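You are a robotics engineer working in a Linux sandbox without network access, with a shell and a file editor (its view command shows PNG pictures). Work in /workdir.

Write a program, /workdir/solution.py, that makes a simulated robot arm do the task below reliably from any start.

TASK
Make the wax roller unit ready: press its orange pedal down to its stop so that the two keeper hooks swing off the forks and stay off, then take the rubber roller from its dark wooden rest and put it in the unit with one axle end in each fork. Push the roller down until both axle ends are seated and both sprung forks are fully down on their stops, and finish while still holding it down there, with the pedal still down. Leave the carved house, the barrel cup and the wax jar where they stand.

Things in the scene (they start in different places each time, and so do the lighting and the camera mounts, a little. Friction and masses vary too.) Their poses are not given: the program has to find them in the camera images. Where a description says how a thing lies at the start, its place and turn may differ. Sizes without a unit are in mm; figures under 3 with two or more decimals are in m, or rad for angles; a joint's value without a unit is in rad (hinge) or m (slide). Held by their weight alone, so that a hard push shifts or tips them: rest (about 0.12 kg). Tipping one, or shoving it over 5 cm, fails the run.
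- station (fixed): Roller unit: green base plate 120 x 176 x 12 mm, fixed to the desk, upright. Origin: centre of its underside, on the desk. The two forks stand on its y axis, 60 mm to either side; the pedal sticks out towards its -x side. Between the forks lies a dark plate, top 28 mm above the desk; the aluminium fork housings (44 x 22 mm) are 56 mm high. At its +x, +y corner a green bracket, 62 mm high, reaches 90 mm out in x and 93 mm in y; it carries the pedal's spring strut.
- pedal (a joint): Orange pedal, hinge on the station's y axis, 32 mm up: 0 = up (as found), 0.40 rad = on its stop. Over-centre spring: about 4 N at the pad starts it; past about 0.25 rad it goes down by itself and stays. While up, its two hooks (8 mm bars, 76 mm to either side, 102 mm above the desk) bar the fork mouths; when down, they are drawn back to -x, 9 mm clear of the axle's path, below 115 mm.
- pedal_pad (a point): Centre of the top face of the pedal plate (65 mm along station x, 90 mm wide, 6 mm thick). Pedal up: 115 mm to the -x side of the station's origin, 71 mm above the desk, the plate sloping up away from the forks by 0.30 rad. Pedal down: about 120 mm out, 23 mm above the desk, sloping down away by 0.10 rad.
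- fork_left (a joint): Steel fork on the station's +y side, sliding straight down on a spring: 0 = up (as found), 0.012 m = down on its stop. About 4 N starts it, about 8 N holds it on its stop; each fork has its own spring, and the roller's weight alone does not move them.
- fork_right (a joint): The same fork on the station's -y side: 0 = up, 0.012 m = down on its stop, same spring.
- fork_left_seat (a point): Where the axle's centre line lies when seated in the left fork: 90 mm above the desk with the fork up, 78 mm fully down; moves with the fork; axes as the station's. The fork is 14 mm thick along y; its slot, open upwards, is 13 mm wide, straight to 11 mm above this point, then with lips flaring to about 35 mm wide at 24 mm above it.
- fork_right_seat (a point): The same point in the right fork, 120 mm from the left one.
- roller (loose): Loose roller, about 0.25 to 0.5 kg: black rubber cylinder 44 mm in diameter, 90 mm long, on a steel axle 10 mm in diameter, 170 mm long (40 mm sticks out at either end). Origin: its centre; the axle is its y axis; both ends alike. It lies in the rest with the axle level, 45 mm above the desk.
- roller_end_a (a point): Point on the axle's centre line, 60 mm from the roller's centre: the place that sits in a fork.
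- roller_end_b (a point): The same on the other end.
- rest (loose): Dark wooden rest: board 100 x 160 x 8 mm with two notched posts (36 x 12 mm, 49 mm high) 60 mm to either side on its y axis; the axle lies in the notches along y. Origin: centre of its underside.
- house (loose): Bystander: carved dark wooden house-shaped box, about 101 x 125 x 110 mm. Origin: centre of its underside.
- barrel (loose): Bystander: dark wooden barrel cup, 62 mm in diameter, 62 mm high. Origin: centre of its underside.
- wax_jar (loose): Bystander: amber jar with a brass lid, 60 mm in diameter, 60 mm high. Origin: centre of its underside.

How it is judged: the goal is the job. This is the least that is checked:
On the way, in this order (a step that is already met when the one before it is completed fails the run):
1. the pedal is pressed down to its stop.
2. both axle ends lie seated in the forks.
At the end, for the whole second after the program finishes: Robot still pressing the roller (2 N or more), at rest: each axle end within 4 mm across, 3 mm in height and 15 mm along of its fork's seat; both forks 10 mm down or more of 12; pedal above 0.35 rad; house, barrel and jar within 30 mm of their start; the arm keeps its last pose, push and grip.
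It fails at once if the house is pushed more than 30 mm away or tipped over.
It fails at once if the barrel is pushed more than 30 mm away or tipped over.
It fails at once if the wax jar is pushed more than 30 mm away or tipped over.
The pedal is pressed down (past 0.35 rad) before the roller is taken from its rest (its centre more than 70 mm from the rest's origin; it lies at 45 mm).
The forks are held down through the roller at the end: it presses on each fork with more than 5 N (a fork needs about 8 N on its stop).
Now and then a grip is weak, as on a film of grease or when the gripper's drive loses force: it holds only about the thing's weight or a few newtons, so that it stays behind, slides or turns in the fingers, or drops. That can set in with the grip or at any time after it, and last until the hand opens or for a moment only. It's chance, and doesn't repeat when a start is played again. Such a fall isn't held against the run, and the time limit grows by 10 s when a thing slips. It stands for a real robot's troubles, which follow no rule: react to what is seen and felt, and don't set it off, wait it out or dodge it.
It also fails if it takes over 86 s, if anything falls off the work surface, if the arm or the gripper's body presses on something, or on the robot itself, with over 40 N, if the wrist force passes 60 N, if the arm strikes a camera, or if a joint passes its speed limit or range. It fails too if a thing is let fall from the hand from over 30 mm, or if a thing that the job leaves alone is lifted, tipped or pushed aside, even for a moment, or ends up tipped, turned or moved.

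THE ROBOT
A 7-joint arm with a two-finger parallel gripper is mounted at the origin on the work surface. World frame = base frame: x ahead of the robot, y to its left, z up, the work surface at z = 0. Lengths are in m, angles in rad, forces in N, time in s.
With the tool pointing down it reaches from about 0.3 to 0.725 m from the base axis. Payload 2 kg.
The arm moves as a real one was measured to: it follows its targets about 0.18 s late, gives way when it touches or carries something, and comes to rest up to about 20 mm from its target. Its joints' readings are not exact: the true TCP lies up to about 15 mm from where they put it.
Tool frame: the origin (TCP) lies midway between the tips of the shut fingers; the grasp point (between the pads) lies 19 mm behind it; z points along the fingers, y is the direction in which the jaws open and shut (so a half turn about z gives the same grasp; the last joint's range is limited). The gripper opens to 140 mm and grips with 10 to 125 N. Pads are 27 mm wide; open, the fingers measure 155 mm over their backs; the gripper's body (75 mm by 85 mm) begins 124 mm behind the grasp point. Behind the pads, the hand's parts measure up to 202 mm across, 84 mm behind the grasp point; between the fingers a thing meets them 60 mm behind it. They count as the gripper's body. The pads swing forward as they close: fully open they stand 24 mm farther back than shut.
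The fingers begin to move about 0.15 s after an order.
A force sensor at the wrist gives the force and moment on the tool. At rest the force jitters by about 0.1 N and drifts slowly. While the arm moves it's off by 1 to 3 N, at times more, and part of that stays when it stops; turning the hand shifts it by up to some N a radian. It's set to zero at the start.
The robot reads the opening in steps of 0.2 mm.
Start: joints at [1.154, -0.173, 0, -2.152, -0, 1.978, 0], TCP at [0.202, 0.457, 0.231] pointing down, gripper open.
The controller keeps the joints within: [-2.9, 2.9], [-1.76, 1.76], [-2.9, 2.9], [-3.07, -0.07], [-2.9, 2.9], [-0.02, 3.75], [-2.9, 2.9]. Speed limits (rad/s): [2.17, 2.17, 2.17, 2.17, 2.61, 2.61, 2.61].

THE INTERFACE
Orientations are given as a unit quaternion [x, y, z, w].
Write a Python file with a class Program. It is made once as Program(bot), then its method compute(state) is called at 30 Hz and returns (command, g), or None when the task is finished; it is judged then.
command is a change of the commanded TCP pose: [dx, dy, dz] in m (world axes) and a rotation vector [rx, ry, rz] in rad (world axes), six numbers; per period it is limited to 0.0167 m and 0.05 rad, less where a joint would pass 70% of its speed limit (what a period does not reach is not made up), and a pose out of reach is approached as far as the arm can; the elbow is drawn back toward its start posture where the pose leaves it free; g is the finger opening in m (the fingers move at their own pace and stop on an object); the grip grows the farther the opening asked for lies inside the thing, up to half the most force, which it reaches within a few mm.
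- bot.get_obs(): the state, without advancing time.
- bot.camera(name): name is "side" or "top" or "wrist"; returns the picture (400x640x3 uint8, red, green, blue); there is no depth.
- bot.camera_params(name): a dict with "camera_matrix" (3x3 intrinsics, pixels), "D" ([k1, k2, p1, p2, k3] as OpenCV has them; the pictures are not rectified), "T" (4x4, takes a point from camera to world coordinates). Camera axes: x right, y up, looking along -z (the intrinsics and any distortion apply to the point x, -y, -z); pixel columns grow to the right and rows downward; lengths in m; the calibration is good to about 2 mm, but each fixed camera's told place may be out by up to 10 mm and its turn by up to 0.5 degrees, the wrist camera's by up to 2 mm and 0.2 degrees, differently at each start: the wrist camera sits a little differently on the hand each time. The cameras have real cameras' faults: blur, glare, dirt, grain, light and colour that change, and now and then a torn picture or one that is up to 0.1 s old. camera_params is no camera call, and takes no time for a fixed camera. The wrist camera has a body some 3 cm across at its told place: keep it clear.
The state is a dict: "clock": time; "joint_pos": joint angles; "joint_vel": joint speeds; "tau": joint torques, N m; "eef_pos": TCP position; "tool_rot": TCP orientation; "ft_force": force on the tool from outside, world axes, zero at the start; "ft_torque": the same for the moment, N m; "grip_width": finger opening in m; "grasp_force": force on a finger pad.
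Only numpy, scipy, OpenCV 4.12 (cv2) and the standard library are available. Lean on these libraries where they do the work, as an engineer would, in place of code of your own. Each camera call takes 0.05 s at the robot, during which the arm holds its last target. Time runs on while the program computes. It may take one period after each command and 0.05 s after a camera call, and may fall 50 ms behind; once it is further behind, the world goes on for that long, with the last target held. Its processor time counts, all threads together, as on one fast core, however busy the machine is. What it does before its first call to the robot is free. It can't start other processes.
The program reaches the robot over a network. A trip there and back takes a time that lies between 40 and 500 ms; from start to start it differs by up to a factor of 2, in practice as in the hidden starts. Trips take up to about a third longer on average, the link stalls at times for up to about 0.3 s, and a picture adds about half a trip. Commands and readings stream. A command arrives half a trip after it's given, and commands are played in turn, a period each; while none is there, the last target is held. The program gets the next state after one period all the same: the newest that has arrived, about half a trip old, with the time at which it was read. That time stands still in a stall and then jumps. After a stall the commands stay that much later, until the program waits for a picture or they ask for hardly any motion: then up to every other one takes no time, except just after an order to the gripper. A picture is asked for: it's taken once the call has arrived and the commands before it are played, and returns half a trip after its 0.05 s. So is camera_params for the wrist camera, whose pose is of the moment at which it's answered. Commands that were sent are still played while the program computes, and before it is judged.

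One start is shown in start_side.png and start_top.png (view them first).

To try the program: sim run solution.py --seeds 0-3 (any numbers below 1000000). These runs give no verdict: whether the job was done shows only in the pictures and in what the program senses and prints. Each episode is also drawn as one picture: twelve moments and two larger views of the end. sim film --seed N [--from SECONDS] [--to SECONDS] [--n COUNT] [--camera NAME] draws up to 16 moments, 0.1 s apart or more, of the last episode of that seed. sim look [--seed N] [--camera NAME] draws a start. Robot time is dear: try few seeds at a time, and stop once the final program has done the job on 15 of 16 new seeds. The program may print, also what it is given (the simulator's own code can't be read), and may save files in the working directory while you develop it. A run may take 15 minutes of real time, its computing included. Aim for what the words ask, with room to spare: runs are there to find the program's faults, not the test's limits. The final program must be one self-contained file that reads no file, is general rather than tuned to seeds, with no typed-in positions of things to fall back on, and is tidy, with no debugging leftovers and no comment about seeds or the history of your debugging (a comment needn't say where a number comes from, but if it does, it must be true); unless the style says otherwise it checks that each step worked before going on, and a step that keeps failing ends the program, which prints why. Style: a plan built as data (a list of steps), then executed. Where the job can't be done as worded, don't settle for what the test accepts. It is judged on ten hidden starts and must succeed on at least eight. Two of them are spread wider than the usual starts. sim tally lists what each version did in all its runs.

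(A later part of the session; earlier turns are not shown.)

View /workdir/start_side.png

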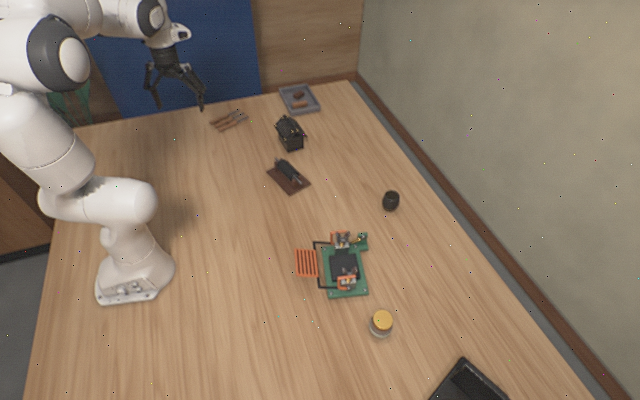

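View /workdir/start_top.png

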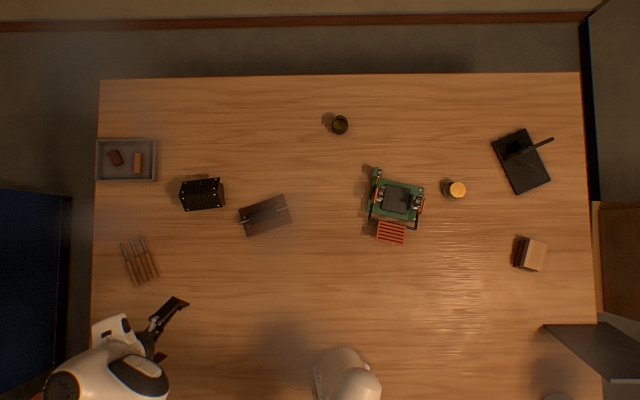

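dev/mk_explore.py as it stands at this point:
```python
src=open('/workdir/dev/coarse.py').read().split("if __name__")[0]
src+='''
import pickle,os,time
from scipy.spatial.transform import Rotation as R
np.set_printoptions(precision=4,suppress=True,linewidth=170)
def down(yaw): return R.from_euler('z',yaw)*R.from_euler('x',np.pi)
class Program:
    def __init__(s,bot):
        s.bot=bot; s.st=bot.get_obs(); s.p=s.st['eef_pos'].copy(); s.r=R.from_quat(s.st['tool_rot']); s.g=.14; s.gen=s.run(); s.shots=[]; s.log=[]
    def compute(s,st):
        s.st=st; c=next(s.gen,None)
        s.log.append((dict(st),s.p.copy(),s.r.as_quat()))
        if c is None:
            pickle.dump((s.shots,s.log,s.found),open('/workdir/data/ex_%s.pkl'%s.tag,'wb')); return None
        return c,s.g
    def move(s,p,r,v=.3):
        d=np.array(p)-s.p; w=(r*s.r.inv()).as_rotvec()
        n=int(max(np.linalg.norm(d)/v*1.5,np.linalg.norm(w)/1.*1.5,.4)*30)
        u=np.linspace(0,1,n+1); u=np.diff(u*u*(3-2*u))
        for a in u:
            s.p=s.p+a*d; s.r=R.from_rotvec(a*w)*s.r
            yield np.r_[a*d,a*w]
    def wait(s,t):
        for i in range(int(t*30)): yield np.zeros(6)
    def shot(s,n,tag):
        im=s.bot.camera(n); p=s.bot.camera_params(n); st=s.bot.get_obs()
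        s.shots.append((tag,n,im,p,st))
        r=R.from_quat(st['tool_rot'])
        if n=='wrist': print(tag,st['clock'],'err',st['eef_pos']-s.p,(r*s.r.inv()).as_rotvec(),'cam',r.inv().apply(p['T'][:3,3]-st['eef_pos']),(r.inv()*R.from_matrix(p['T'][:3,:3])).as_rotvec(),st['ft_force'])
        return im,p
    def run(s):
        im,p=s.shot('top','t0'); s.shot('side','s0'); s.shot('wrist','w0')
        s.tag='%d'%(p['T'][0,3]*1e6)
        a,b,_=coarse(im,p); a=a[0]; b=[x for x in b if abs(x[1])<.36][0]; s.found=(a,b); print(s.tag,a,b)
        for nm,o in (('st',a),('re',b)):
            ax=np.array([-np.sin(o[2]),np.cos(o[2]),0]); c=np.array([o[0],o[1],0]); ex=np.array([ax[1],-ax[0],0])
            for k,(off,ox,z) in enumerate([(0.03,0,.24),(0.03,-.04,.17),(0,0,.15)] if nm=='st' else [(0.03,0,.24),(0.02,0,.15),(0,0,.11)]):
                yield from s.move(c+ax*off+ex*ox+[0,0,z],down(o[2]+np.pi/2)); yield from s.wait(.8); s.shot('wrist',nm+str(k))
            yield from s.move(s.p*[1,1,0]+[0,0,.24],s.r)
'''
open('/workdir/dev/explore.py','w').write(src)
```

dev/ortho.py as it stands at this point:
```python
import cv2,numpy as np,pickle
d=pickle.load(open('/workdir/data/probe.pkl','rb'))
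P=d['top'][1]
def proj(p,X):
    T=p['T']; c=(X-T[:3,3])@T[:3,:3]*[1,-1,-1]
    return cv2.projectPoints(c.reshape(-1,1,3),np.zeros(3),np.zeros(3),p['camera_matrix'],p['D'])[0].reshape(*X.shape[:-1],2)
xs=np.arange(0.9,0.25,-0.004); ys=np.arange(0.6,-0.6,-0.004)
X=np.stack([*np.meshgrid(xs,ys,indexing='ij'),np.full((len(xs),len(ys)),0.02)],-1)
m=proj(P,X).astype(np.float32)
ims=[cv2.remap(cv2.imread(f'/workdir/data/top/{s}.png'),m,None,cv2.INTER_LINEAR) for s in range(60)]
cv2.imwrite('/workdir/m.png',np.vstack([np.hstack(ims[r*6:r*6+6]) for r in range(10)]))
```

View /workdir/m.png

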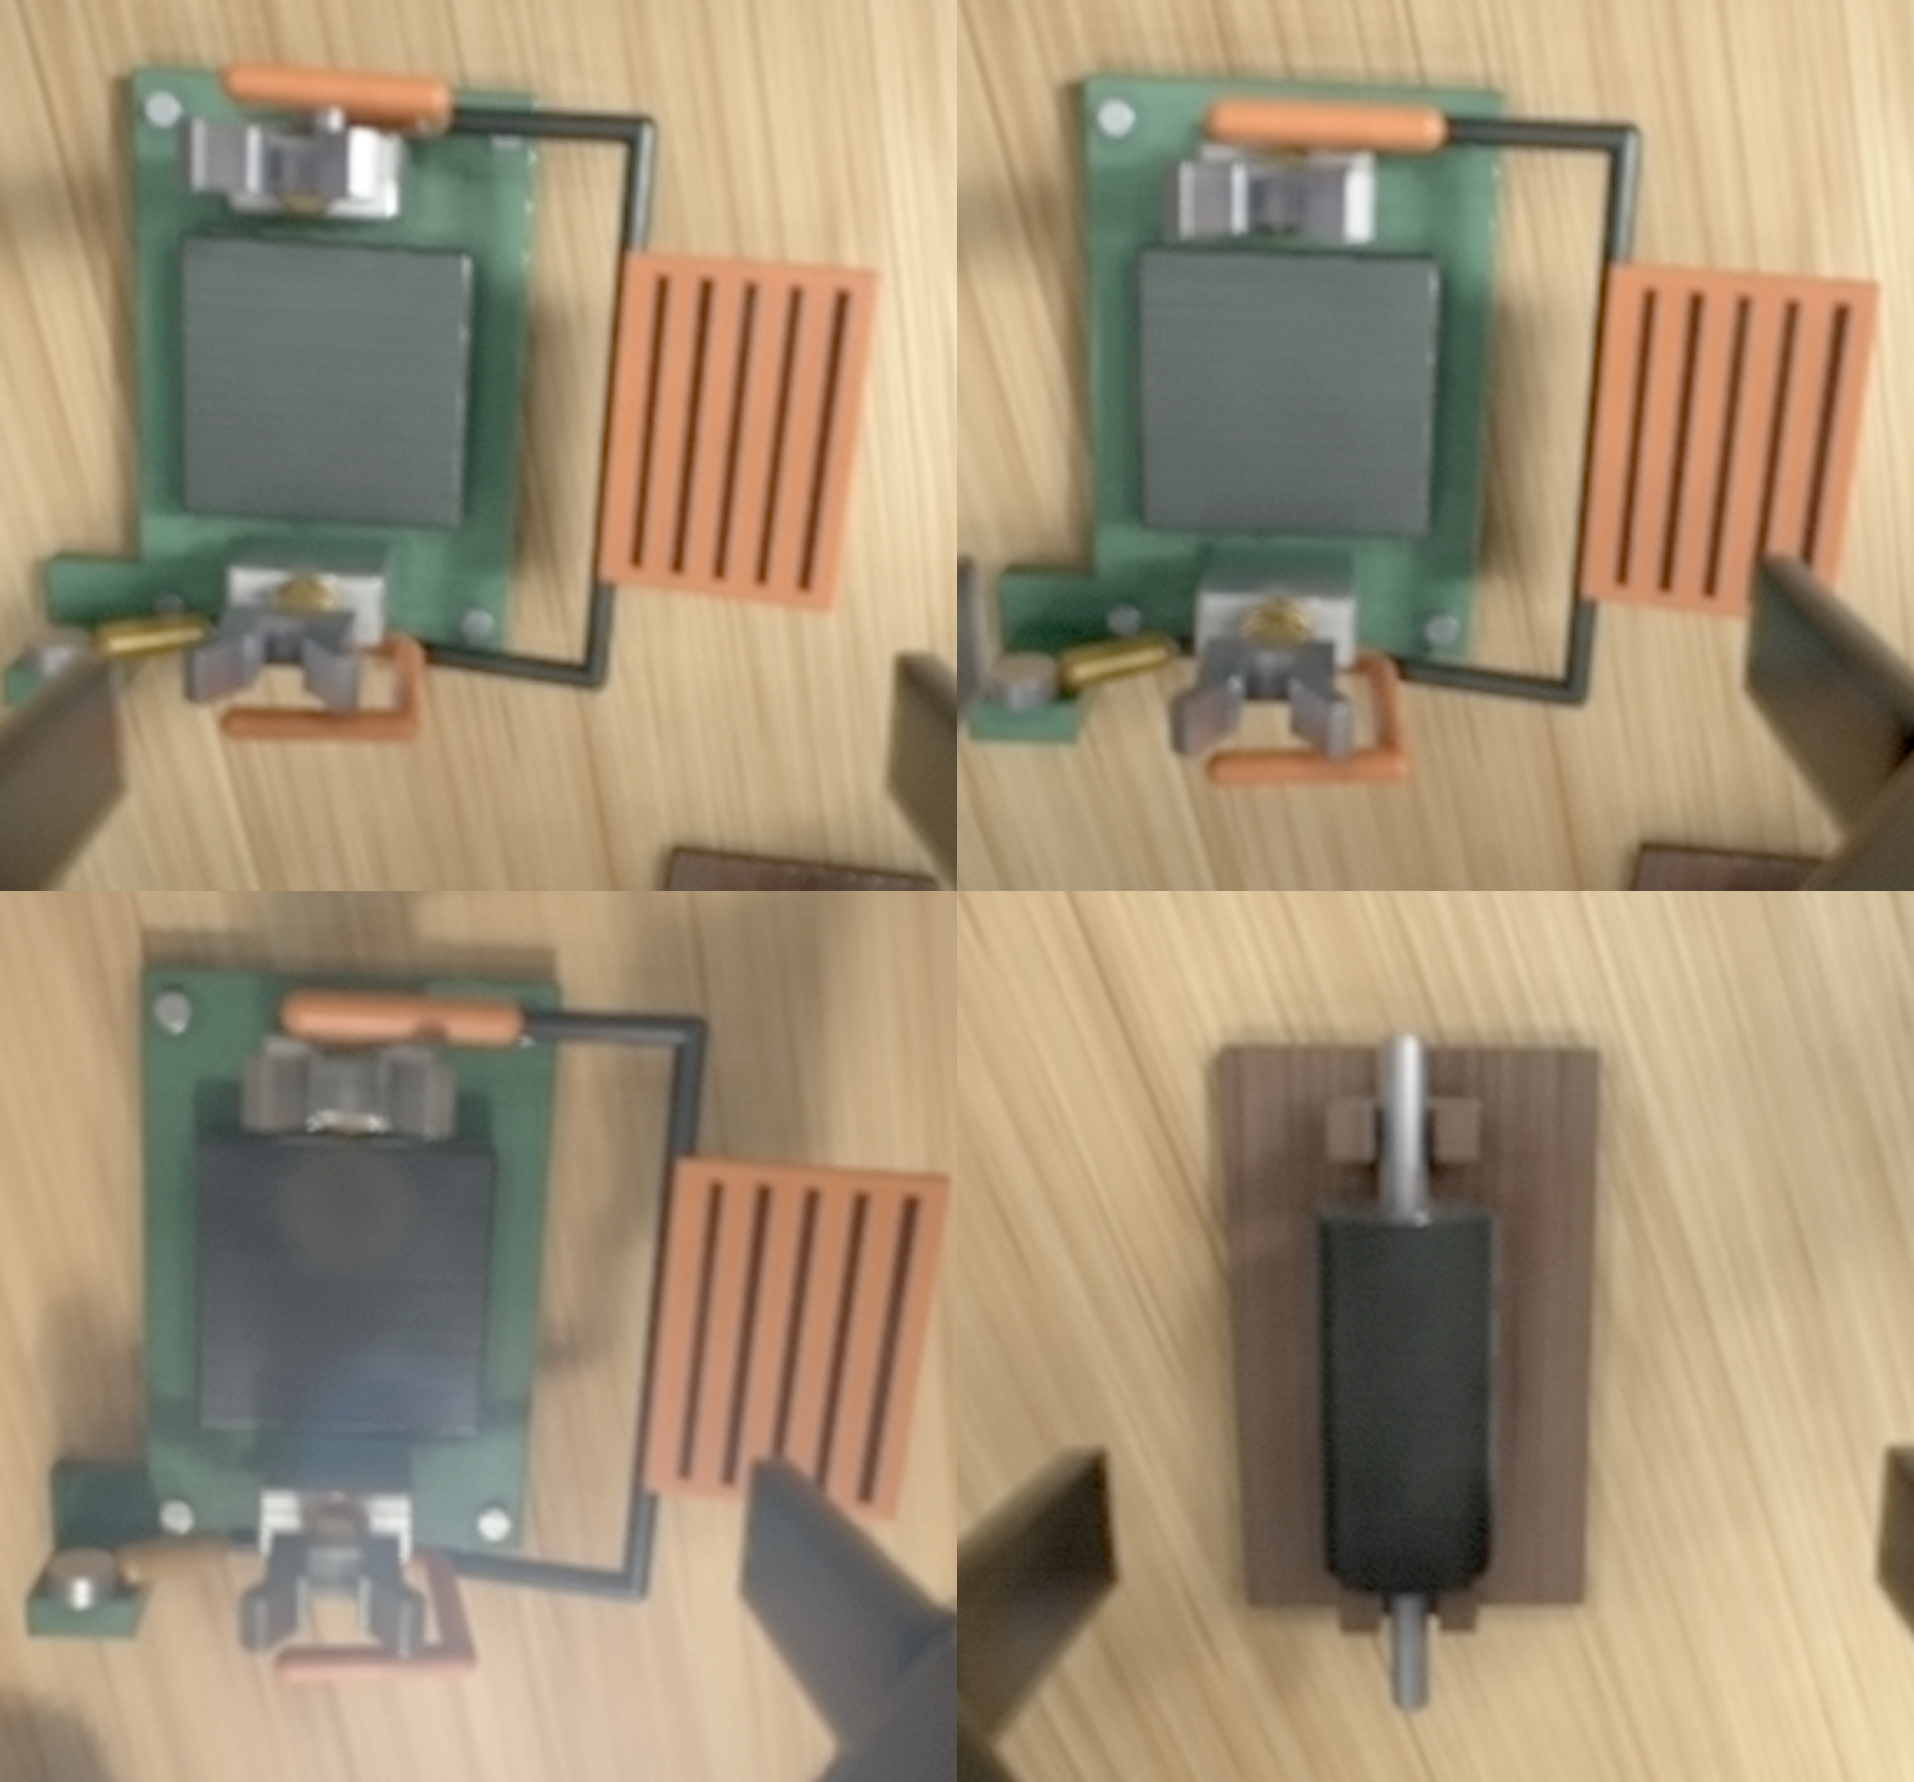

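```bash
cd /workdir; cat > dev/vis.py <<'E'
import cv2
import numpy as np
from scipy.optimize import least_squares
from scipy.spatial.transform import Rotation

X, Y, Z = np.eye(3)


def unit(v):
    return v / np.linalg.norm(v, axis=-1, keepdims=True)


def frame(position, rotvec=(0, 0, 0)):
    """4x4 pose from a position and a rotation vector."""
    pose = np.eye(4)
    pose[:3, :3] = cv2.Rodrigues(np.asarray(rotvec, float))[0]
    pose[:3, 3] = position
    return pose


def apply(pose, points):
    return np.asarray(points) @ pose[:3, :3].T + pose[:3, 3]


def nudged(pose, step):
    """The pose shifted by step[:3] and turned by step[3:], both in its own axes."""
    return pose @ frame(step[:3], step[3:])


class View:
    """A picture together with its camera."""

    def __init__(self, picture, params, pose):
        self.image = cv2.GaussianBlur(cv2.medianBlur(picture, 3).astype(np.float32), (0, 0), 0.7)
        self.matrix, self.distortion = np.asarray(params["camera_matrix"]), np.asarray(params["D"])
        self.pose = pose

    def project(self, points):
        local = (points - self.pose[:3, 3]) @ self.pose[:3, :3] * [1, -1, -1]
        pixels = cv2.projectPoints(local.reshape(-1, 1, 3), np.zeros(3), np.zeros(3), self.matrix, self.distortion)[0]
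        return pixels.reshape(*points.shape[:-1], 2)

    def sample(self, pixels):
        flat = pixels.reshape(len(pixels), -1, 2).astype(np.float32)
        colours = cv2.remap(self.image, flat, None, cv2.INTER_LINEAR, borderMode=cv2.BORDER_REPLICATE)
        return colours.reshape(*pixels.shape[:-1], 3)


DARK = (0.4, 0.4, 0.2)
GREEN = (1.3, -0.9, 0.0)
ORANGE = (-1.5, 1.5, 0.0)
ANY = (0.0, 0.0, 0.0)
PIECE = 0.02


def edge(a, b, outward, contrast):
    a, b = np.asarray(a, float), np.asarray(b, float)
    cuts = np.linspace(a, b, max(1, round(np.linalg.norm(b - a) / PIECE)) + 1)
    return [(p, q, outward, contrast) for p, q in zip(cuts, cuts[1:])]


def rod(a, b, radius, eye, contrast):
    a, b = np.asarray(a, float), np.asarray(b, float)
    side = unit(np.cross(b - a, eye - a))
    lift = np.cross(side, unit(b - a))
    sine = radius / ((eye - a) @ lift)
    return [piece for s in (-1, 1) for shift in [radius * (s * side * np.sqrt(1 - sine**2) + lift * sine)]
            for piece in edge(a + shift, b + shift, s * side, contrast)]


def rectangle(half_x, half_y, z, contrast, x=0.0):
    return [piece for s in (-1, 1) for piece in
            edge((x + s * half_x, -half_y, z), (x + s * half_x, half_y, z), s * X, contrast)
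            + edge((x - half_x, s * half_y, z), (x + half_x, s * half_y, z), s * Y, contrast)]


def moved(pose, pieces):
    return [(apply(pose, a), apply(pose, b), pose[:3, :3] @ n, c) for a, b, n, c in pieces]

G=dict(px=.045,py=.044,rib=.011,ribw=.0015,ribz=.001,rib0=0.)
def pedal_frame(angle):
    return frame((0, 0, 0.032), -angle * Y) @ frame((0, 0, -0.032))

def station_edges(eye, angle=0.):
    pieces = (edge((0.06, -0.086, 0.012), (0.06, 0.055, 0.012), X, GREEN)
              + edge((-0.06, -0.065, 0.012), (-0.06, 0.065, 0.012), -X, GREEN)
              + edge((-0.058, -0.088, 0.012), (0.058, -0.088, 0.012), -Y, GREEN)
              + rectangle(G['px'], G['py'], 0.028, ANY))
    pedal = pedal_frame(angle)
    pad = edge((-0.0325, -0.044, 0), (-0.0325, 0.044, 0), -X, ORANGE)
    hooks = []
    for s in (-1, 1):
        pad += edge((-0.031, s * 0.045, 0), (0.029, s * 0.045, 0), s * Y, ORANGE)
        hooks += rod((-0.024, s * 0.076, 0.102), (0.010, s * 0.076, 0.102), 0.004, apply(np.linalg.inv(pedal), eye), ORANGE)
        for x in np.arange(-2, 3) * G['rib']+G['rib0']:
            pad += edge((x + s * G['ribw'], -0.02, G['ribz']), (x + s * G['ribw'], 0.0, G['ribz']), s * X, DARK)
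    return pieces + moved(pedal @ frame((-0.115, 0, 0.071), 0.30 * Y), pad) + moved(pedal, hooks)


def roller_edges(eye):
    pieces = rod((0, -0.042, 0), (0, 0.042, 0), 0.022, eye, DARK)
    up = unit(eye * [1, 0, 1])
    side = np.cross(Y, up)
    for s in (-1, 1):
        pieces += rod((0, s * 0.054, 0), (0, s * 0.083, 0), 0.005, eye, ANY) * 2
        for y, radius, arcs, contrast in ((0.045, 0.022, [(-1.0, -0.4), (0.4, 1.0)], DARK), (0.085, 0.005, [(-0.6, 0.6)] * 2, ANY)):
            rim = -up if s * eye[1] > y else up
            for arc in arcs:
                a, b = (s * y * Y + radius * (np.cos(t) * rim + np.sin(t) * side) for t in arc)
                pieces.append((a, b, s * Y, contrast))
        pieces += [(s * 0.045 * Y + 0.022 * up - 0.003 * side, s * 0.045 * Y + 0.022 * up + 0.003 * side, s * Y, DARK)] * 2 * (s * eye[1] < 0.045)
    return pieces


def rest_edges(eye):
    return rectangle(0.05, 0.08, 0.008, DARK) + moved(frame(0.045 * Z), roller_edges(eye - 0.045 * Z))


class Outline:
    def __init__(self, view, model, pose):
        self.view = view
        a, b, outward, self.contrast = map(np.array, zip(*model(apply(np.linalg.inv(pose), view.pose[:3, 3]))))
        self.middle = (a + b) / 2
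        self.a, self.b, self.pixels, outside = view.project(apply(pose, np.array([a, b, self.middle, self.middle + 0.002 * outward])))
        normal = unit(self.b - self.a)[:, ::-1] * [1, -1]
        self.normal = normal * np.sign(((outside - self.pixels) * normal).sum(1))[:, None]

    def strength(self, reach):
        offsets = np.arange(-reach - 1, reach + 1.25, 0.5)
        along = np.linspace(self.a, self.b, 9, axis=1)
        profile = self.view.sample(along[:, :, None] + offsets[:, None] * self.normal[:, None, None]).mean(1)
        level = cv2.blur(profile, (13, 1)) + 12
        slope = (profile[:, 4:] - profile[:, :-4]) / level[:, 2:-2]
        signed = np.einsum("nkc,nc->nk", slope, self.contrast)
        plain = np.sqrt((slope**2).mean(2)) + np.abs(slope[..., 0] - slope[..., 1])
        return offsets[2:-2], np.where(self.contrast.any(1)[:, None], signed, plain).clip(0)


def align(view, model, pose, reach, turns):
    """Search of shifts along the desk and turns."""
    best = (-1, pose)
    for turn in turns:
        trial = nudged(pose, (0, 0, 0, 0, 0, turn))
        outline = Outline(view, model, trial)
        moves = [((view.project(apply(nudged(trial, np.r_[0.001 * axis, 0, 0, 0]), outline.middle)) - outline.pixels) * outline.normal).sum(1) / 0.001 for axis in (X, Y)]
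        step = 1.0 / np.abs(moves).max()
        grid = np.arange(-reach, reach + step, step)
        shifts = np.stack(np.meshgrid(grid, grid), -1).reshape(-1, 2)
        across = shifts @ np.array(moves)
        offsets, strength = outline.strength(np.ceil(np.abs(across).max()))
        strength = np.tanh(cv2.dilate(strength, np.ones((1, 5))) / 0.2)
        score = strength[np.arange(len(strength)), np.rint((across - offsets[0]) * 2).astype(int)].mean(1)
        if score.max() > best[0]:
            best = (score.max(), nudged(trial, np.r_[shifts[score.argmax()], 0, 0, 0, 0]))
    return best


def refine(view, model, pose, slack, reaches=(5, 4, 3, 2.5, 2.5), full=False):
    step = np.zeros(6)
    for reach in reaches:
        outline = Outline(view, model, nudged(pose, step))
        offsets, strength = outline.strength(reach + 1)
        peak = (strength == cv2.dilate(strength, np.ones((1, 5)))) & (np.abs(offsets) <= reach)
        merit = peak * np.tanh(strength / 0.3) * np.exp(-0.5 * (offsets / reach) ** 2)
        rows, k = np.arange(len(merit)), merit.argmax(1).clip(1, len(offsets) - 2)
        left, top, right = (strength[rows, k + i] for i in (-1, 0, 1))
        found = offsets[k] + (0.25 * (right - left) / np.maximum(2 * top - left - right, 1e-6)).clip(-0.5, 0.5)
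        weight = np.tanh(top / 0.1) * (merit.max(1) > 0)

        def misfit(trial):
            pixels = view.project(apply(nudged(pose, trial), outline.middle))
            return ((pixels - outline.pixels) * outline.normal).sum(1) - found

        def cost(trial):
            miss = misfit(trial)
            scale = reach / 4
            return np.r_[weight * np.sign(miss) * scale * np.sqrt(np.log1p((miss / scale) ** 2)) / 0.7, trial / slack]

        step = least_squares(cost, step, x_scale=[1e-3] * 3 + [1e-2] * 3, max_nfev=6).x
    support = np.mean(weight * (np.abs(misfit(step)) < 1.2))
    if full: return nudged(pose, step), support, outline, misfit(step), weight
    return nudged(pose, step), support
E
cat > dev/t1.py <<'E'
import sys,pickle,glob,time; sys.path.insert(0,'/workdir/dev')
from vis import *
np.set_printoptions(precision=1,suppress=True,linewidth=200)
def draw(im,o,m,w,S=3):
    c=o.pixels.mean(0).astype(int); x0,y0=max(c[0]-130,0),max(c[1]-130,0)
    out=cv2.resize((255*(im[y0:y0+260,x0:x0+260]/255.)**.7).astype('uint8'),None,fx=S,fy=S,interpolation=cv2.INTER_CUBIC)
    for a,b,mm,ww in zip(o.a,o.b,m,w):
        f=lambda p:tuple((((p-[x0,y0]+.5)*S-.5)*16).astype(int))
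        cv2.line(out,f(a),f(b),(0,255,255) if abs(mm)<1.2 and ww>.5 else (255,0,0),1,cv2.LINE_AA,4)
    return cv2.copyMakeBorder(out,0,260*S-out.shape[0],0,260*S-out.shape[1],0)
if __name__=='__main__':
  ims=[];M=[]
  for f in sorted(glob.glob('/workdir/data/ex_*')):
    shots,log,(a,b)=pickle.load(open(f,'rb'))
    for tag,n,im,p,st in shots[3:]:
        o,model=(a,station_edges) if tag[0]=='s' else (b,rest_edges)
        t=time.time();v=View(im,p,p['T'])
        s,P=align(v,model,frame((o[0],o[1],0),o[2]*Z),.04,np.arange(-3,4)*.04)
        P,sup,ol,m,w=refine(v,model,P,np.array([.02,.02,.01,.015,.015,.1]),full=True)
        print(tag,round(s,2),round(sup,2),P[:3,3]*1e3,Rotation.from_matrix(P[:3,:3]).as_euler('xyz')*1e3,round(time.time()-t,2))
        if tag in('st1','re1'): ims.append(draw(im,ol,m,w))
        if tag[0]=='s':M.append(m)
  print(np.median(M,0))
  cv2.imwrite('/workdir/m.png',np.vstack([np.hstack(ims[0:2]),np.hstack(ims[2:4])])[...,::-1])
E
python3 dev/t1.py
```

View /workdir/m.png

```text
st0 0.65 0.5 [607.7 270.1   1.9] [  7.9   3.4 267.8] 0.08
st1 0.64 0.51 [610.  269.8   6.2] [  8.7 -23.7 267.5] 0.1
st2 0.6 0.45 [608.8 266.4   1.5] [ -1.7   3.2 248.9] 0.1
Traceback (most recent call last):
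  File "/workdir/dev/t1.py", line 18, in <module>
    s,P=align(v,model,frame((o[0],o[1],0),o[2]*Z),.04,np.arange(-3,4)*.04)
        ~~~~~^^^^^^^^^^^^^^^^^^^^^^^^^^^^^^^^^^^^^^^^^^^^^^^^^^^^^^^^^^^^^
  File "/workdir/dev/vis.py", line 144, in align
    outline = Outline(view, model, trial)
  File "/workdir/dev/vis.py", line 122, in __init__
    a, b, outward, self.contrast = map(np.array, zip(*model(apply(np.linalg.inv(pose), view.pose[:3, 3]))))
                                                      ~~~~~^^^^^^^^^^^^^^^^^^^^^^^^^^^^^^^^^^^^^^^^^^^^^^
  File "/workdir/dev/vis.py", line 116, in rest_edges
    return rectangle(0.05, 0.08, 0.008, DARK) + moved(frame(0.045 * Z), roller_edges(eye - 0.045 * Z))
                                                                        ~~~~~~~~~~~~^^^^^^^^^^^^^^^^^
  File "/workdir/dev/vis.py", line 111, in roller_edges
    pieces += [(s * 0.045 * Y + 0.022 * up - 0.003 * side, s * 0.045 * Y + 0.022 * up + 0.003 * side, s * Y, DARK)] * 2 * (s * eye[1] < 0.045)
              ~~~~~~~~~~~~~~~~~~~~~~~~~~~~~~~~~~~~~~~~~~~~~~~~~~~~~~~~~~~~~~~~~~~~~~~~~~~~~~~~~~~~~~~~~~~~~~~~~~~~~~~~~~^~~~~~~~~~~~~~~~~~~~~~
TypeError: can't multiply sequence by non-int of type 'numpy.bool'
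```

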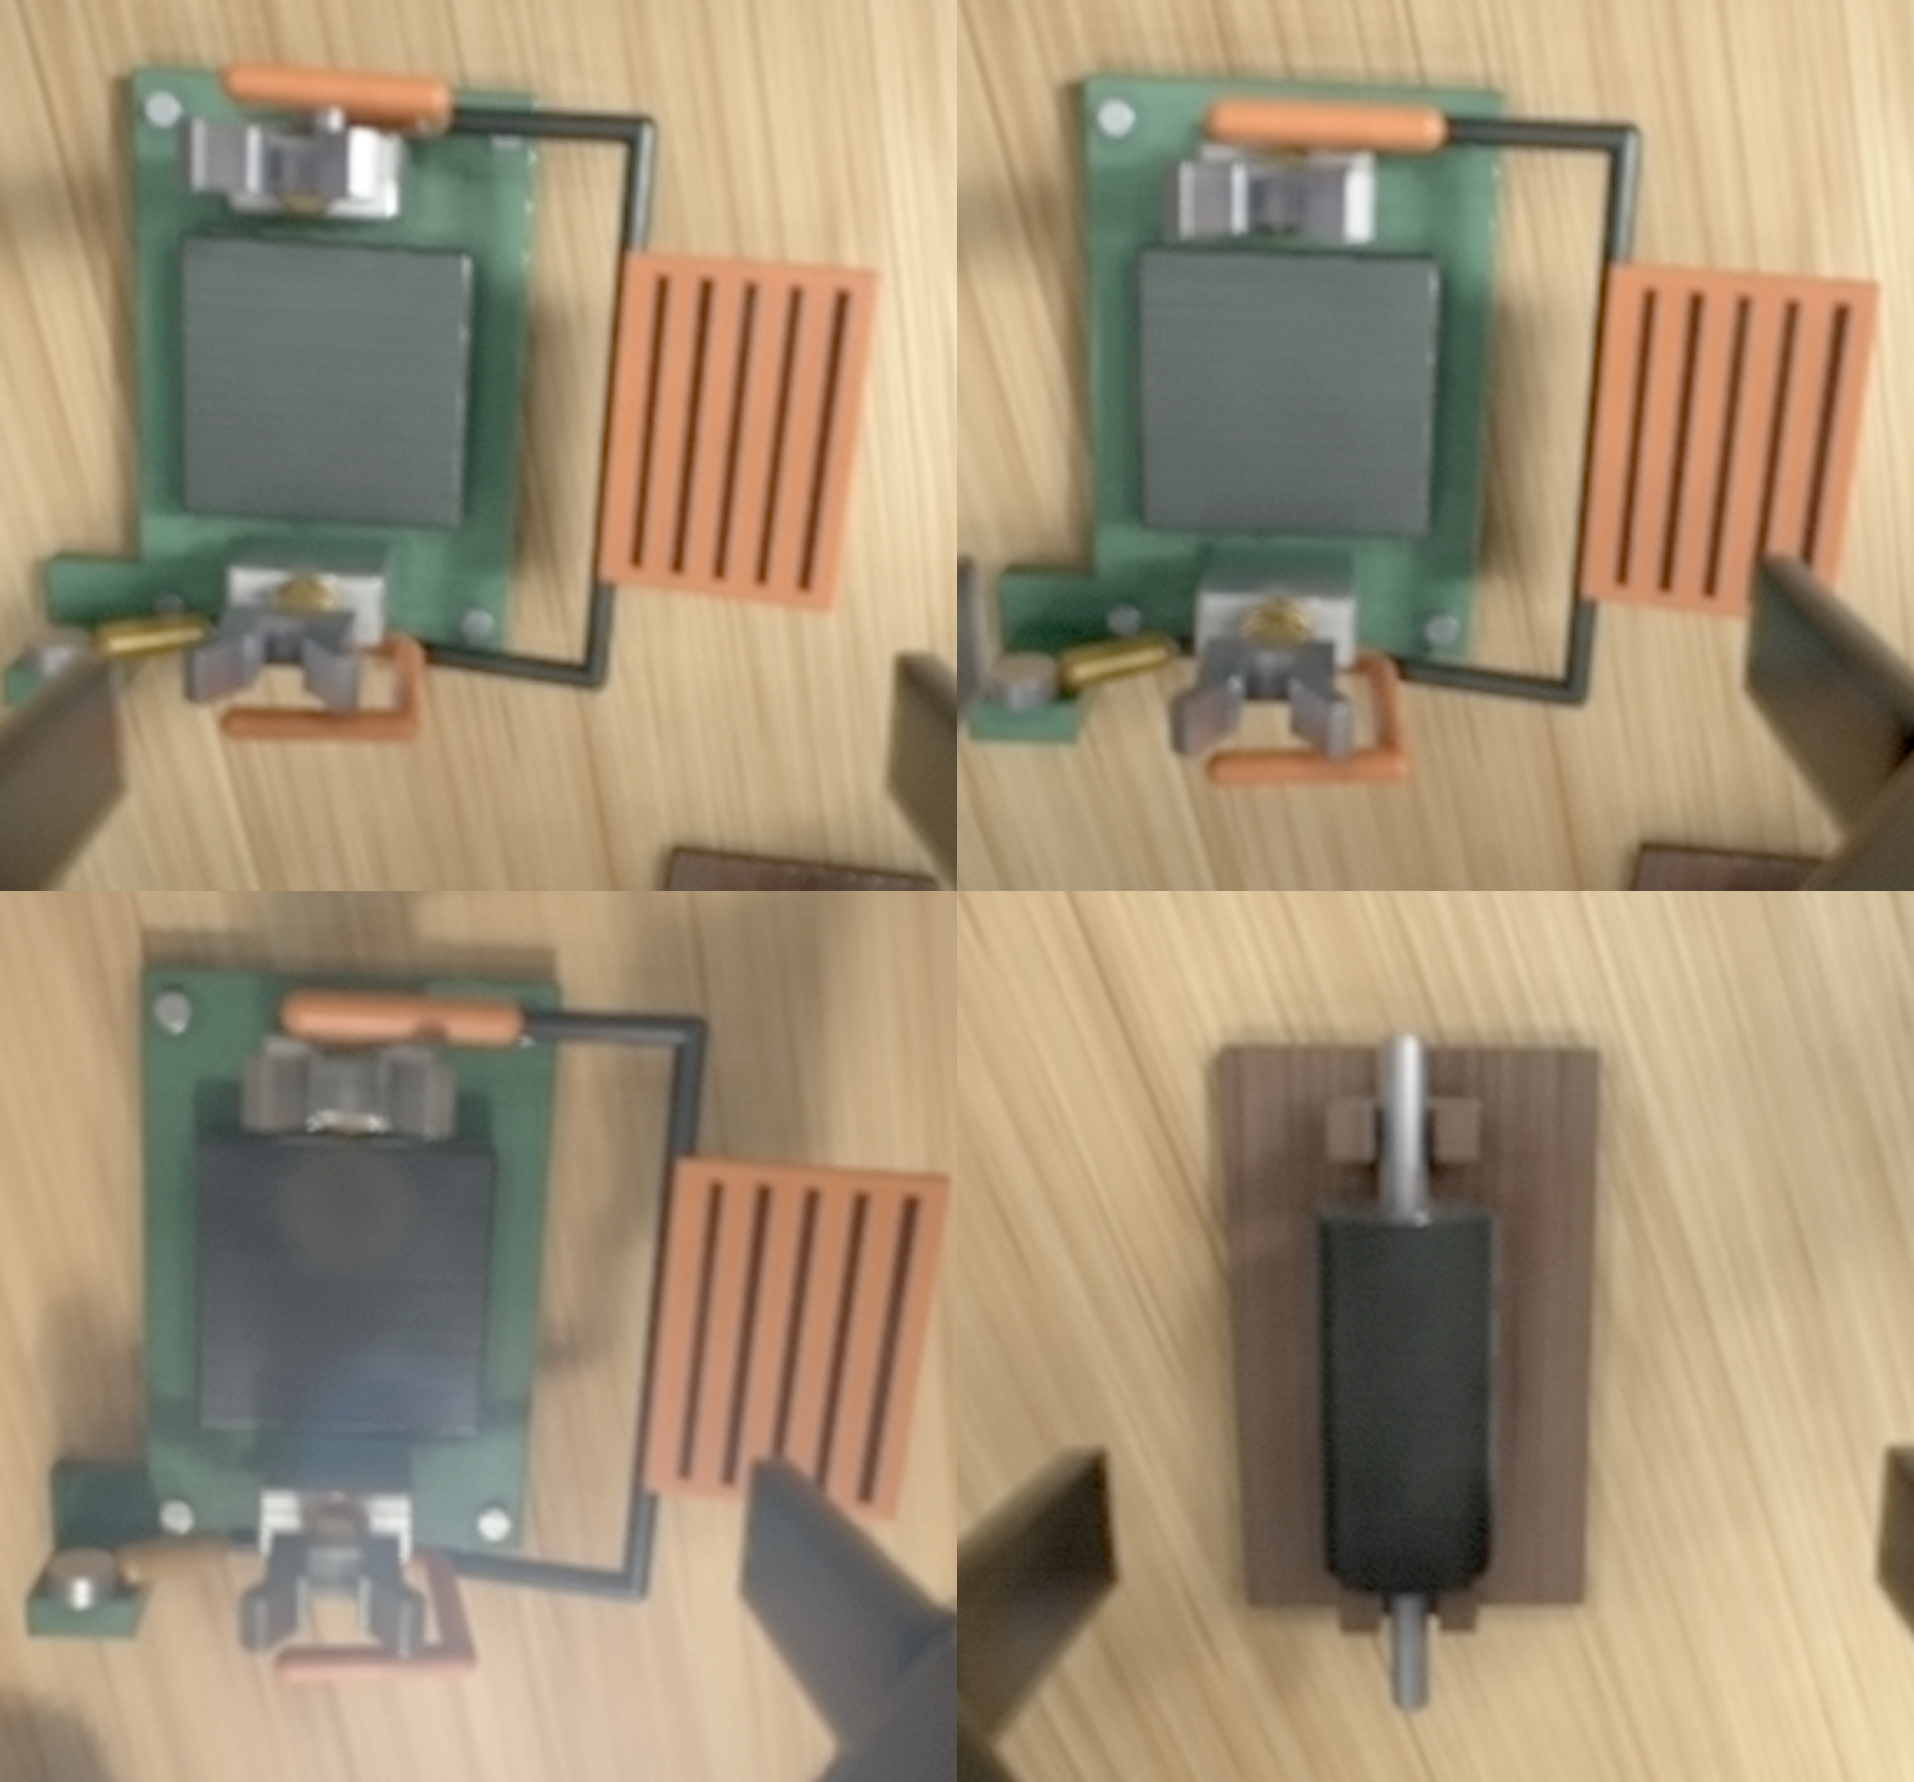

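```bash
cd /workdir; sed -i 's/\* 2 \* (s \* eye\[1\] < 0.045)/* 2 * int(s * eye[1] < 0.045)/' dev/vis.py; python3 dev/t1.py
```

View /workdir/m.png

```text
st0 0.65 0.5 [607.7 270.1   1.9] [  7.9   3.4 267.8] 0.08
st1 0.64 0.51 [610.  269.8   6.2] [  8.7 -23.7 267.5] 0.1
st2 0.6 0.45 [608.8 266.4   1.5] [ -1.7   3.2 248.9] 0.09
re0 0.7 0.74 [516.5 -28.4   3.5] [-25.2   4.5 104.5] 0.05
re1 0.7 0.7 [516.  -25.6   4.6] [-20.3   2.  109.5] 0.06
re2 0.69 0.69 [515.9 -24.8   4.7] [-22.1  -2.1 104.4] 0.07
st0 0.64 0.54 [ 663.6 -185.3   -2.5] [   6.3   -5.8 -256.1] 0.06
st1 0.63 0.61 [ 665.5 -187.5    6.7] [   4.9  -12.1 -259.8] 0.08
st2 0.65 0.69 [ 665.6 -189.2    6.6] [  -7.1  -11.6 -263.3] 0.09
re0 0.73 0.71 [568.   91.5   4.4] [ -19.6    6.5 -354.5] 0.05
re1 0.66 0.69 [567.1  93.5   4.5] [ -12.9   -4.9 -347.8] 0.06
re2 0.69 0.65 [566.8  94.4   4.8] [ -21.5  -10.8 -346. ] 0.07
st0 0.62 0.57 [ 666.6 -158.9    5.6] [ -10.3  -13.  -266.2] 0.07
st1 0.56 0.52 [ 666.3 -157.2    5.4] [ -11.1   -9.8 -264.6] 0.09
st2 0.54 0.61 [ 666.8 -157.2    5.4] [  -8.1  -10.  -263.8] 0.09
re0 0.68 0.73 [509.6  96.6   3.1] [   1.1    5.9 -734.1] 0.05
re1 0.63 0.64 [508.8  98.6   4.2] [   5.     1.3 -726.6] 0.07
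re2 0.62 0.68 [508.6  99.2   4.2] [   1.4   -1.9 -725.6] 0.07
st0 0.64 0.76 [497.5 194.2  11.8] [-12.2  17.1  30.2] 0.07
st1 0.58 0.66 [496.1 199.3   9.9] [13.2  1.4 47.1] 0.09
st2 0.6 0.58 [496.9 198.1   8.6] [-3.1 -2.5 34.7] 0.09
re0 0.73 0.78 [ 451.  -161.4    4. ] [   1.2  -32.  -367.2] 0.05
re1 0.69 0.74 [ 451.2 -157.3    4.5] [   3.3  -18.2 -364.2] 0.07
re2 0.71 0.78 [ 451.  -156.7    4. ] [   0.8  -20.3 -363.3] 0.07
[-0.3 -0.   0.2  0.2  0.2  0.2  0.1  0.4  0.1  0.3  0.7  0.8  0.5  0.2  3.   3.   3.   2.2  0.4  1.4  2.2  1.5  1.2  0.8  0.7  0.2  0.4  1.3  0.5  0.3  0.7  1.4  0.5  0.1 -0.1 -0.   0.1  0.5  0.6
  0.  -0.2 -0.6 -0.6 -1.8 -1.  -0.4  0.2 -0.1 -0.2 -0.4  2.   1.5  0.7 -0.1 -0.7  2.5  2.4  0.1 -0.1  0.9  0.3 -0.1  0.5]
```

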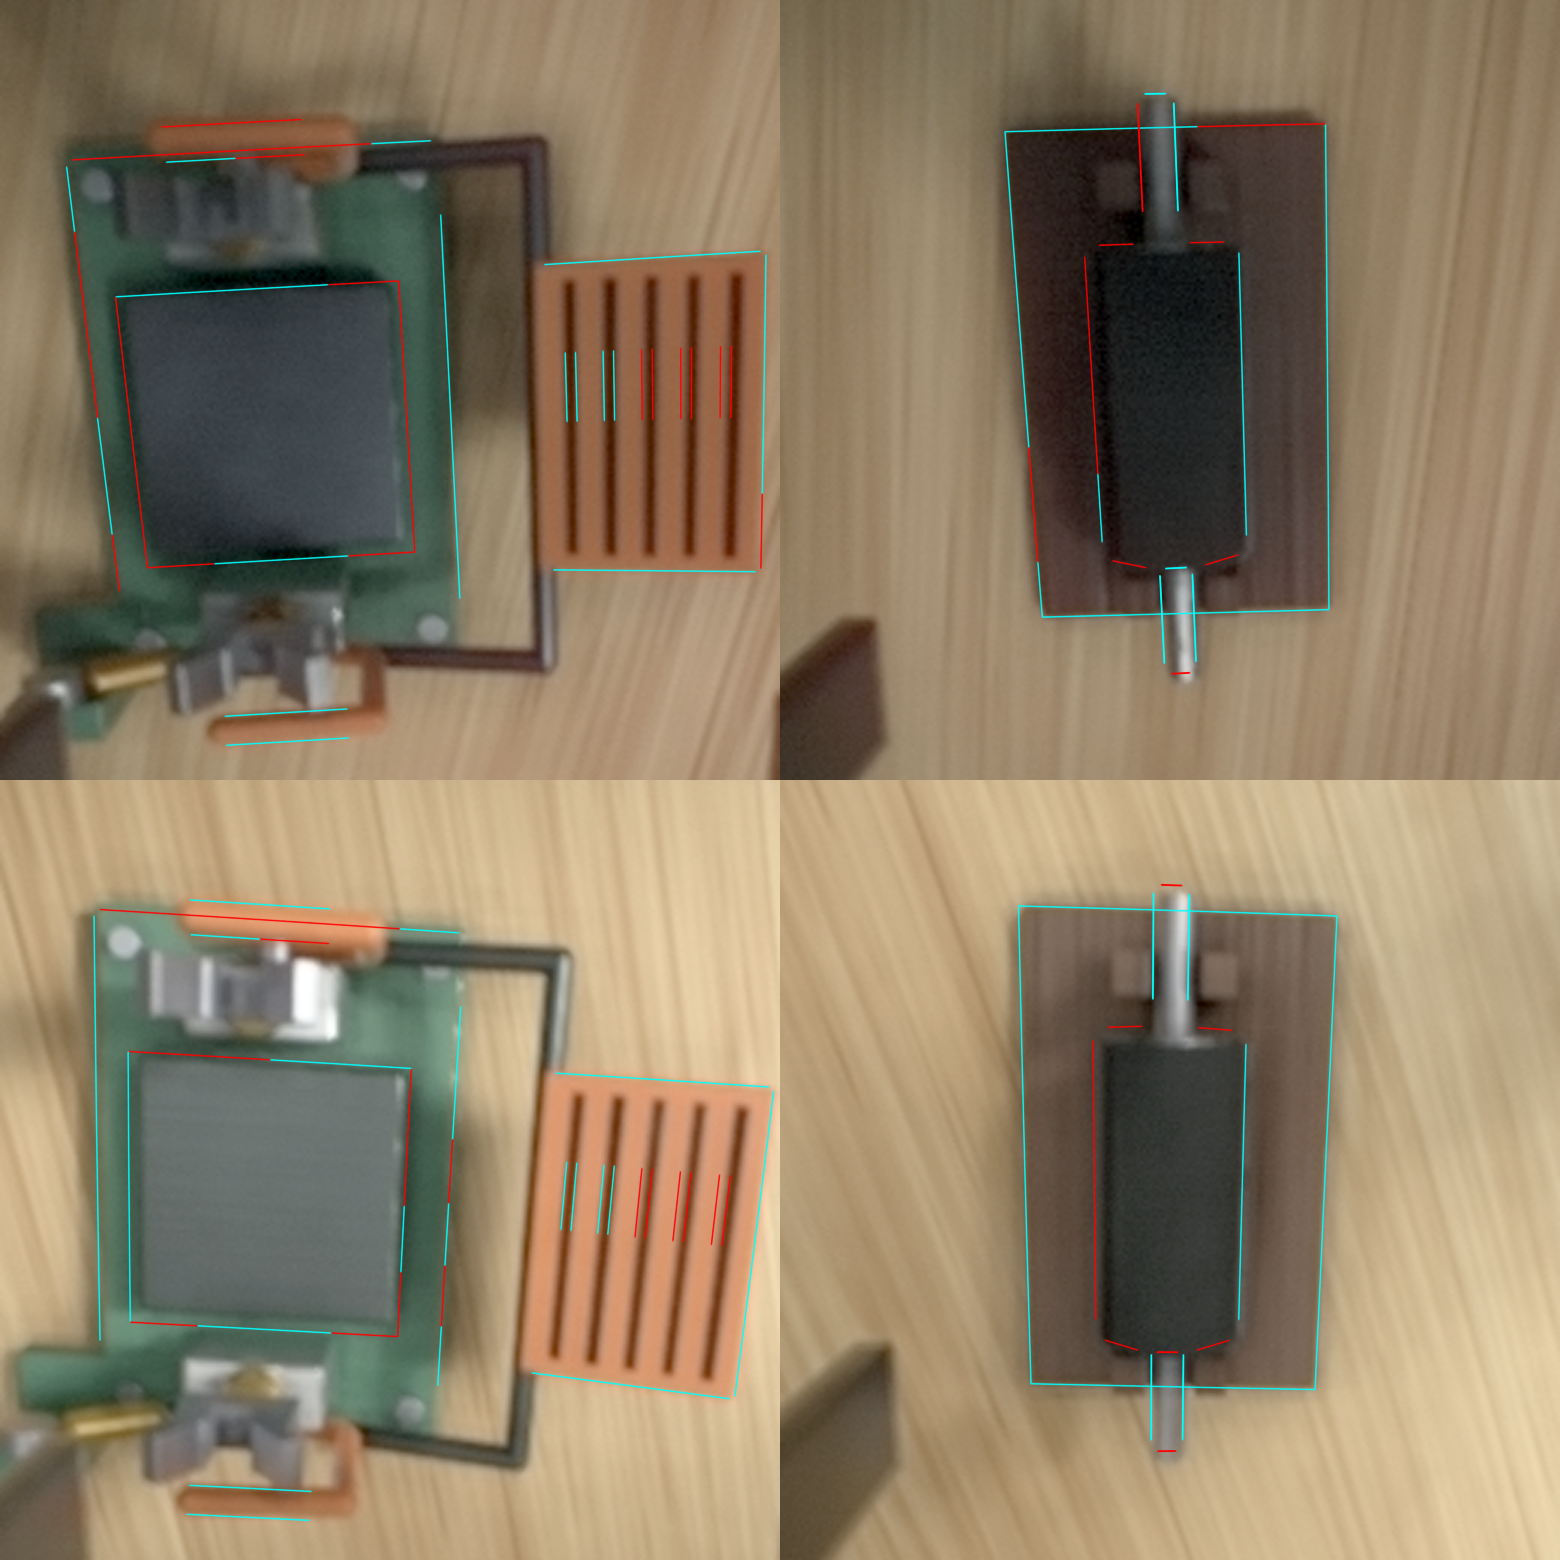

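```bash
cd /workdir; python3 - <<'E'
s=open('dev/vis.py').read()
s=s.replace("G=dict(px=.045,py=.044,rib=.011,ribw=.0015,ribz=.001,rib0=0.)","G=dict(px=.042,py=.043,rib=.0115,ribw=.0015,ribz=.001,rib0=0.,ay=.076,ar=.0035,cx=-.083,cz=.054,blur=41,gam=1.)")
s=s.replace("cv2.blur(profile, (13, 1))","cv2.blur(profile, (G['blur'], 1))")
s=s.replace("        for x in np.arange(-2, 3)","""        e=apply(np.linalg.inv(pedal), eye); c=np.array([G['cx'],0,G['cz']]); h=np.array([0,0,.032])
        hooks += rod(h+(c-h)*.75+s*G['ay']*Y,h+(c-h)*.94+s*G['ay']*Y,G['ar'],e,DARK)
        hooks += rod(c+s*.05*Y,c+s*.07*Y,G['ar'],e,DARK)
        for x in np.arange(-2, 3)""")
s=s.replace("edge((-0.058, -0.088, 0.012), (0.058, -0.088, 0.012), -Y, GREEN)","edge((0.02, -0.088, 0.012), (0.058, -0.088, 0.012), -Y, GREEN)")
open('dev/vis.py','w').write(s)
E
cat > dev/cal.py <<'E'
import sys,pickle,glob,time; sys.path.insert(0,'/workdir/dev')
from vis import *
np.set_printoptions(precision=1,suppress=True,linewidth=200)
V=[]
for f in sorted(glob.glob('/workdir/data/ex_*')):
    shots,log,(a,b)=pickle.load(open(f,'rb'))
    for tag,n,im,p,st in shots[3:6]:
        v=View(im,p,p['T']); V.append([v,align(v,station_edges,frame((a[0],a[1],0),a[2]*Z),.04,np.arange(-3,4)*.04)[1]])
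keys=['px','py','rib','ribw','rib0','ay','ar','cx','cz']
for it in range(6):
    A=[];B=[]
    for i,e in enumerate(V):
        v=e[0]; P,sup,ol,m,w=refine(v,station_edges,e[1],np.array([.02,.02,.01,.015,.015,.1]),full=True); e[1]=P
        o0=Outline(v,station_edges,P); J=np.zeros((len(m),len(keys)+6*len(V)))
        d=lambda o:((o.pixels-o0.pixels)*o0.normal).sum(1)/1e-4
        for j,k in enumerate(keys):
            G[k]+=1e-4; J[:,j]=d(Outline(v,station_edges,P)); G[k]-=1e-4
        for j in range(6): J[:,len(keys)+6*i+j]=d(Outline(v,station_edges,nudged(P,np.eye(6)[j]*1e-4)))
        ww=w/np.sqrt(1+m**2); A.append(J*ww[:,None]);B.append(-m*ww); e[2:]=[sup,m]
    A=np.vstack(A+[np.eye(J.shape[1])*30]);B=np.concatenate(B+[np.zeros(J.shape[1])])
    x=np.linalg.lstsq(A,B)[0]
    for j,k in enumerate(keys):G[k]+=x[j]
    print({k:round(float(G[k])*1e3,2) for k in keys},np.mean([e[2] for e in V]))
print(np.median([e[3] for e in V],0))
for e in V: print(e[1][:3,3]*1e3,Rotation.from_matrix(e[1][:3,:3]).as_euler('xyz')*1e3,round(e[2],2))
E
python3 dev/cal.py
```

```text
{'px': 42.07, 'py': 42.84, 'rib': 11.48, 'ribw': 1.77, 'rib0': -0.58, 'ay': 75.87, 'ar': 3.31, 'cx': -83.24, 'cz': 56.91} 0.6895667024742772
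{'px': 42.14, 'py': 42.73, 'rib': 11.48, 'ribw': 1.8, 'rib0': -0.76, 'ay': 75.73, 'ar': 3.3, 'cx': -83.57, 'cz': 58.78} 0.6969664353600576
{'px': 42.22, 'py': 42.58, 'rib': 11.48, 'ribw': 1.8, 'rib0': -0.79, 'ay': 75.62, 'ar': 3.62, 'cx': -84.42, 'cz': 60.0} 0.7091460287829752
{'px': 42.26, 'py': 42.39, 'rib': 11.48, 'ribw': 1.8, 'rib0': -0.78, 'ay': 75.56, 'ar': 3.94, 'cx': -84.98, 'cz': 60.3} 0.750996183569946
{'px': 42.31, 'py': 42.22, 'rib': 11.49, 'ribw': 1.8, 'rib0': -0.8, 'ay': 75.59, 'ar': 4.01, 'cx': -85.1, 'cz': 60.09} 0.759657728559097
{'px': 42.34, 'py': 42.08, 'rib': 11.49, 'ribw': 1.8, 'rib0': -0.8, 'ay': 75.59, 'ar': 4.02, 'cx': -85.13, 'cz': 60.03} 0.7615868644391371
[-0.4  0.1  0.  -0.  -0.   0.  -0.   0.2  0.1  0.7  0.2  0.2  0.   1.4 -0.4 -0.5 -0.2 -0.5 -0.5  1.3  0.2  0.2  1.1  0.8  1.1  1.  -0.2 -0.1  0.1 -0.  -0.2  0.2  0.1  0.2  0.3  0.  -0.2 -0.5 -0.1
  0.   0.  -0.1  0.  -0.  -0.4 -0.4  0.   0.1  0.  -0.1 -0.   2.5 -0.1 -0.  -0.2  0.1  0.1 -0.  -0.3  0.1 -0.7 -0.2  0.1  0.   0.2 -0.  -0.1]
[612.5 269.5   9.9] [ 12.9 -43.5 254.7] 0.74
[610.9 268.    8.1] [ -2.4 -27.1 259.8] 0.78
[612.1 266.7   8.6] [-19.3 -29.1 260.2] 0.73
[ 666.1 -190.2    7.9] [  -6.8  -25.2 -263.7] 0.8
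[ 664.9 -188.5    6.4] [  -7.2  -14.6 -262.6] 0.82
[ 665.1 -189.3    6.3] [ -13.   -18.2 -262.7] 0.77
[ 667.3 -158.1    8. ] [  -7.4   -7.6 -260.3] 0.82
[ 666.7 -156.7    7. ] [ -10.    -8.7 -260.2] 0.84
[ 667.3 -156.9    6.8] [ -14.5   -8.8 -256.9] 0.73
[498.2 193.6  13.9] [-17.3  33.7  33.1] 0.72
[497.8 197.4   9.2] [-19.   -8.2  31.7] 0.73
[498.  197.    8.1] [-16.5  -5.5  34.7] 0.66
```

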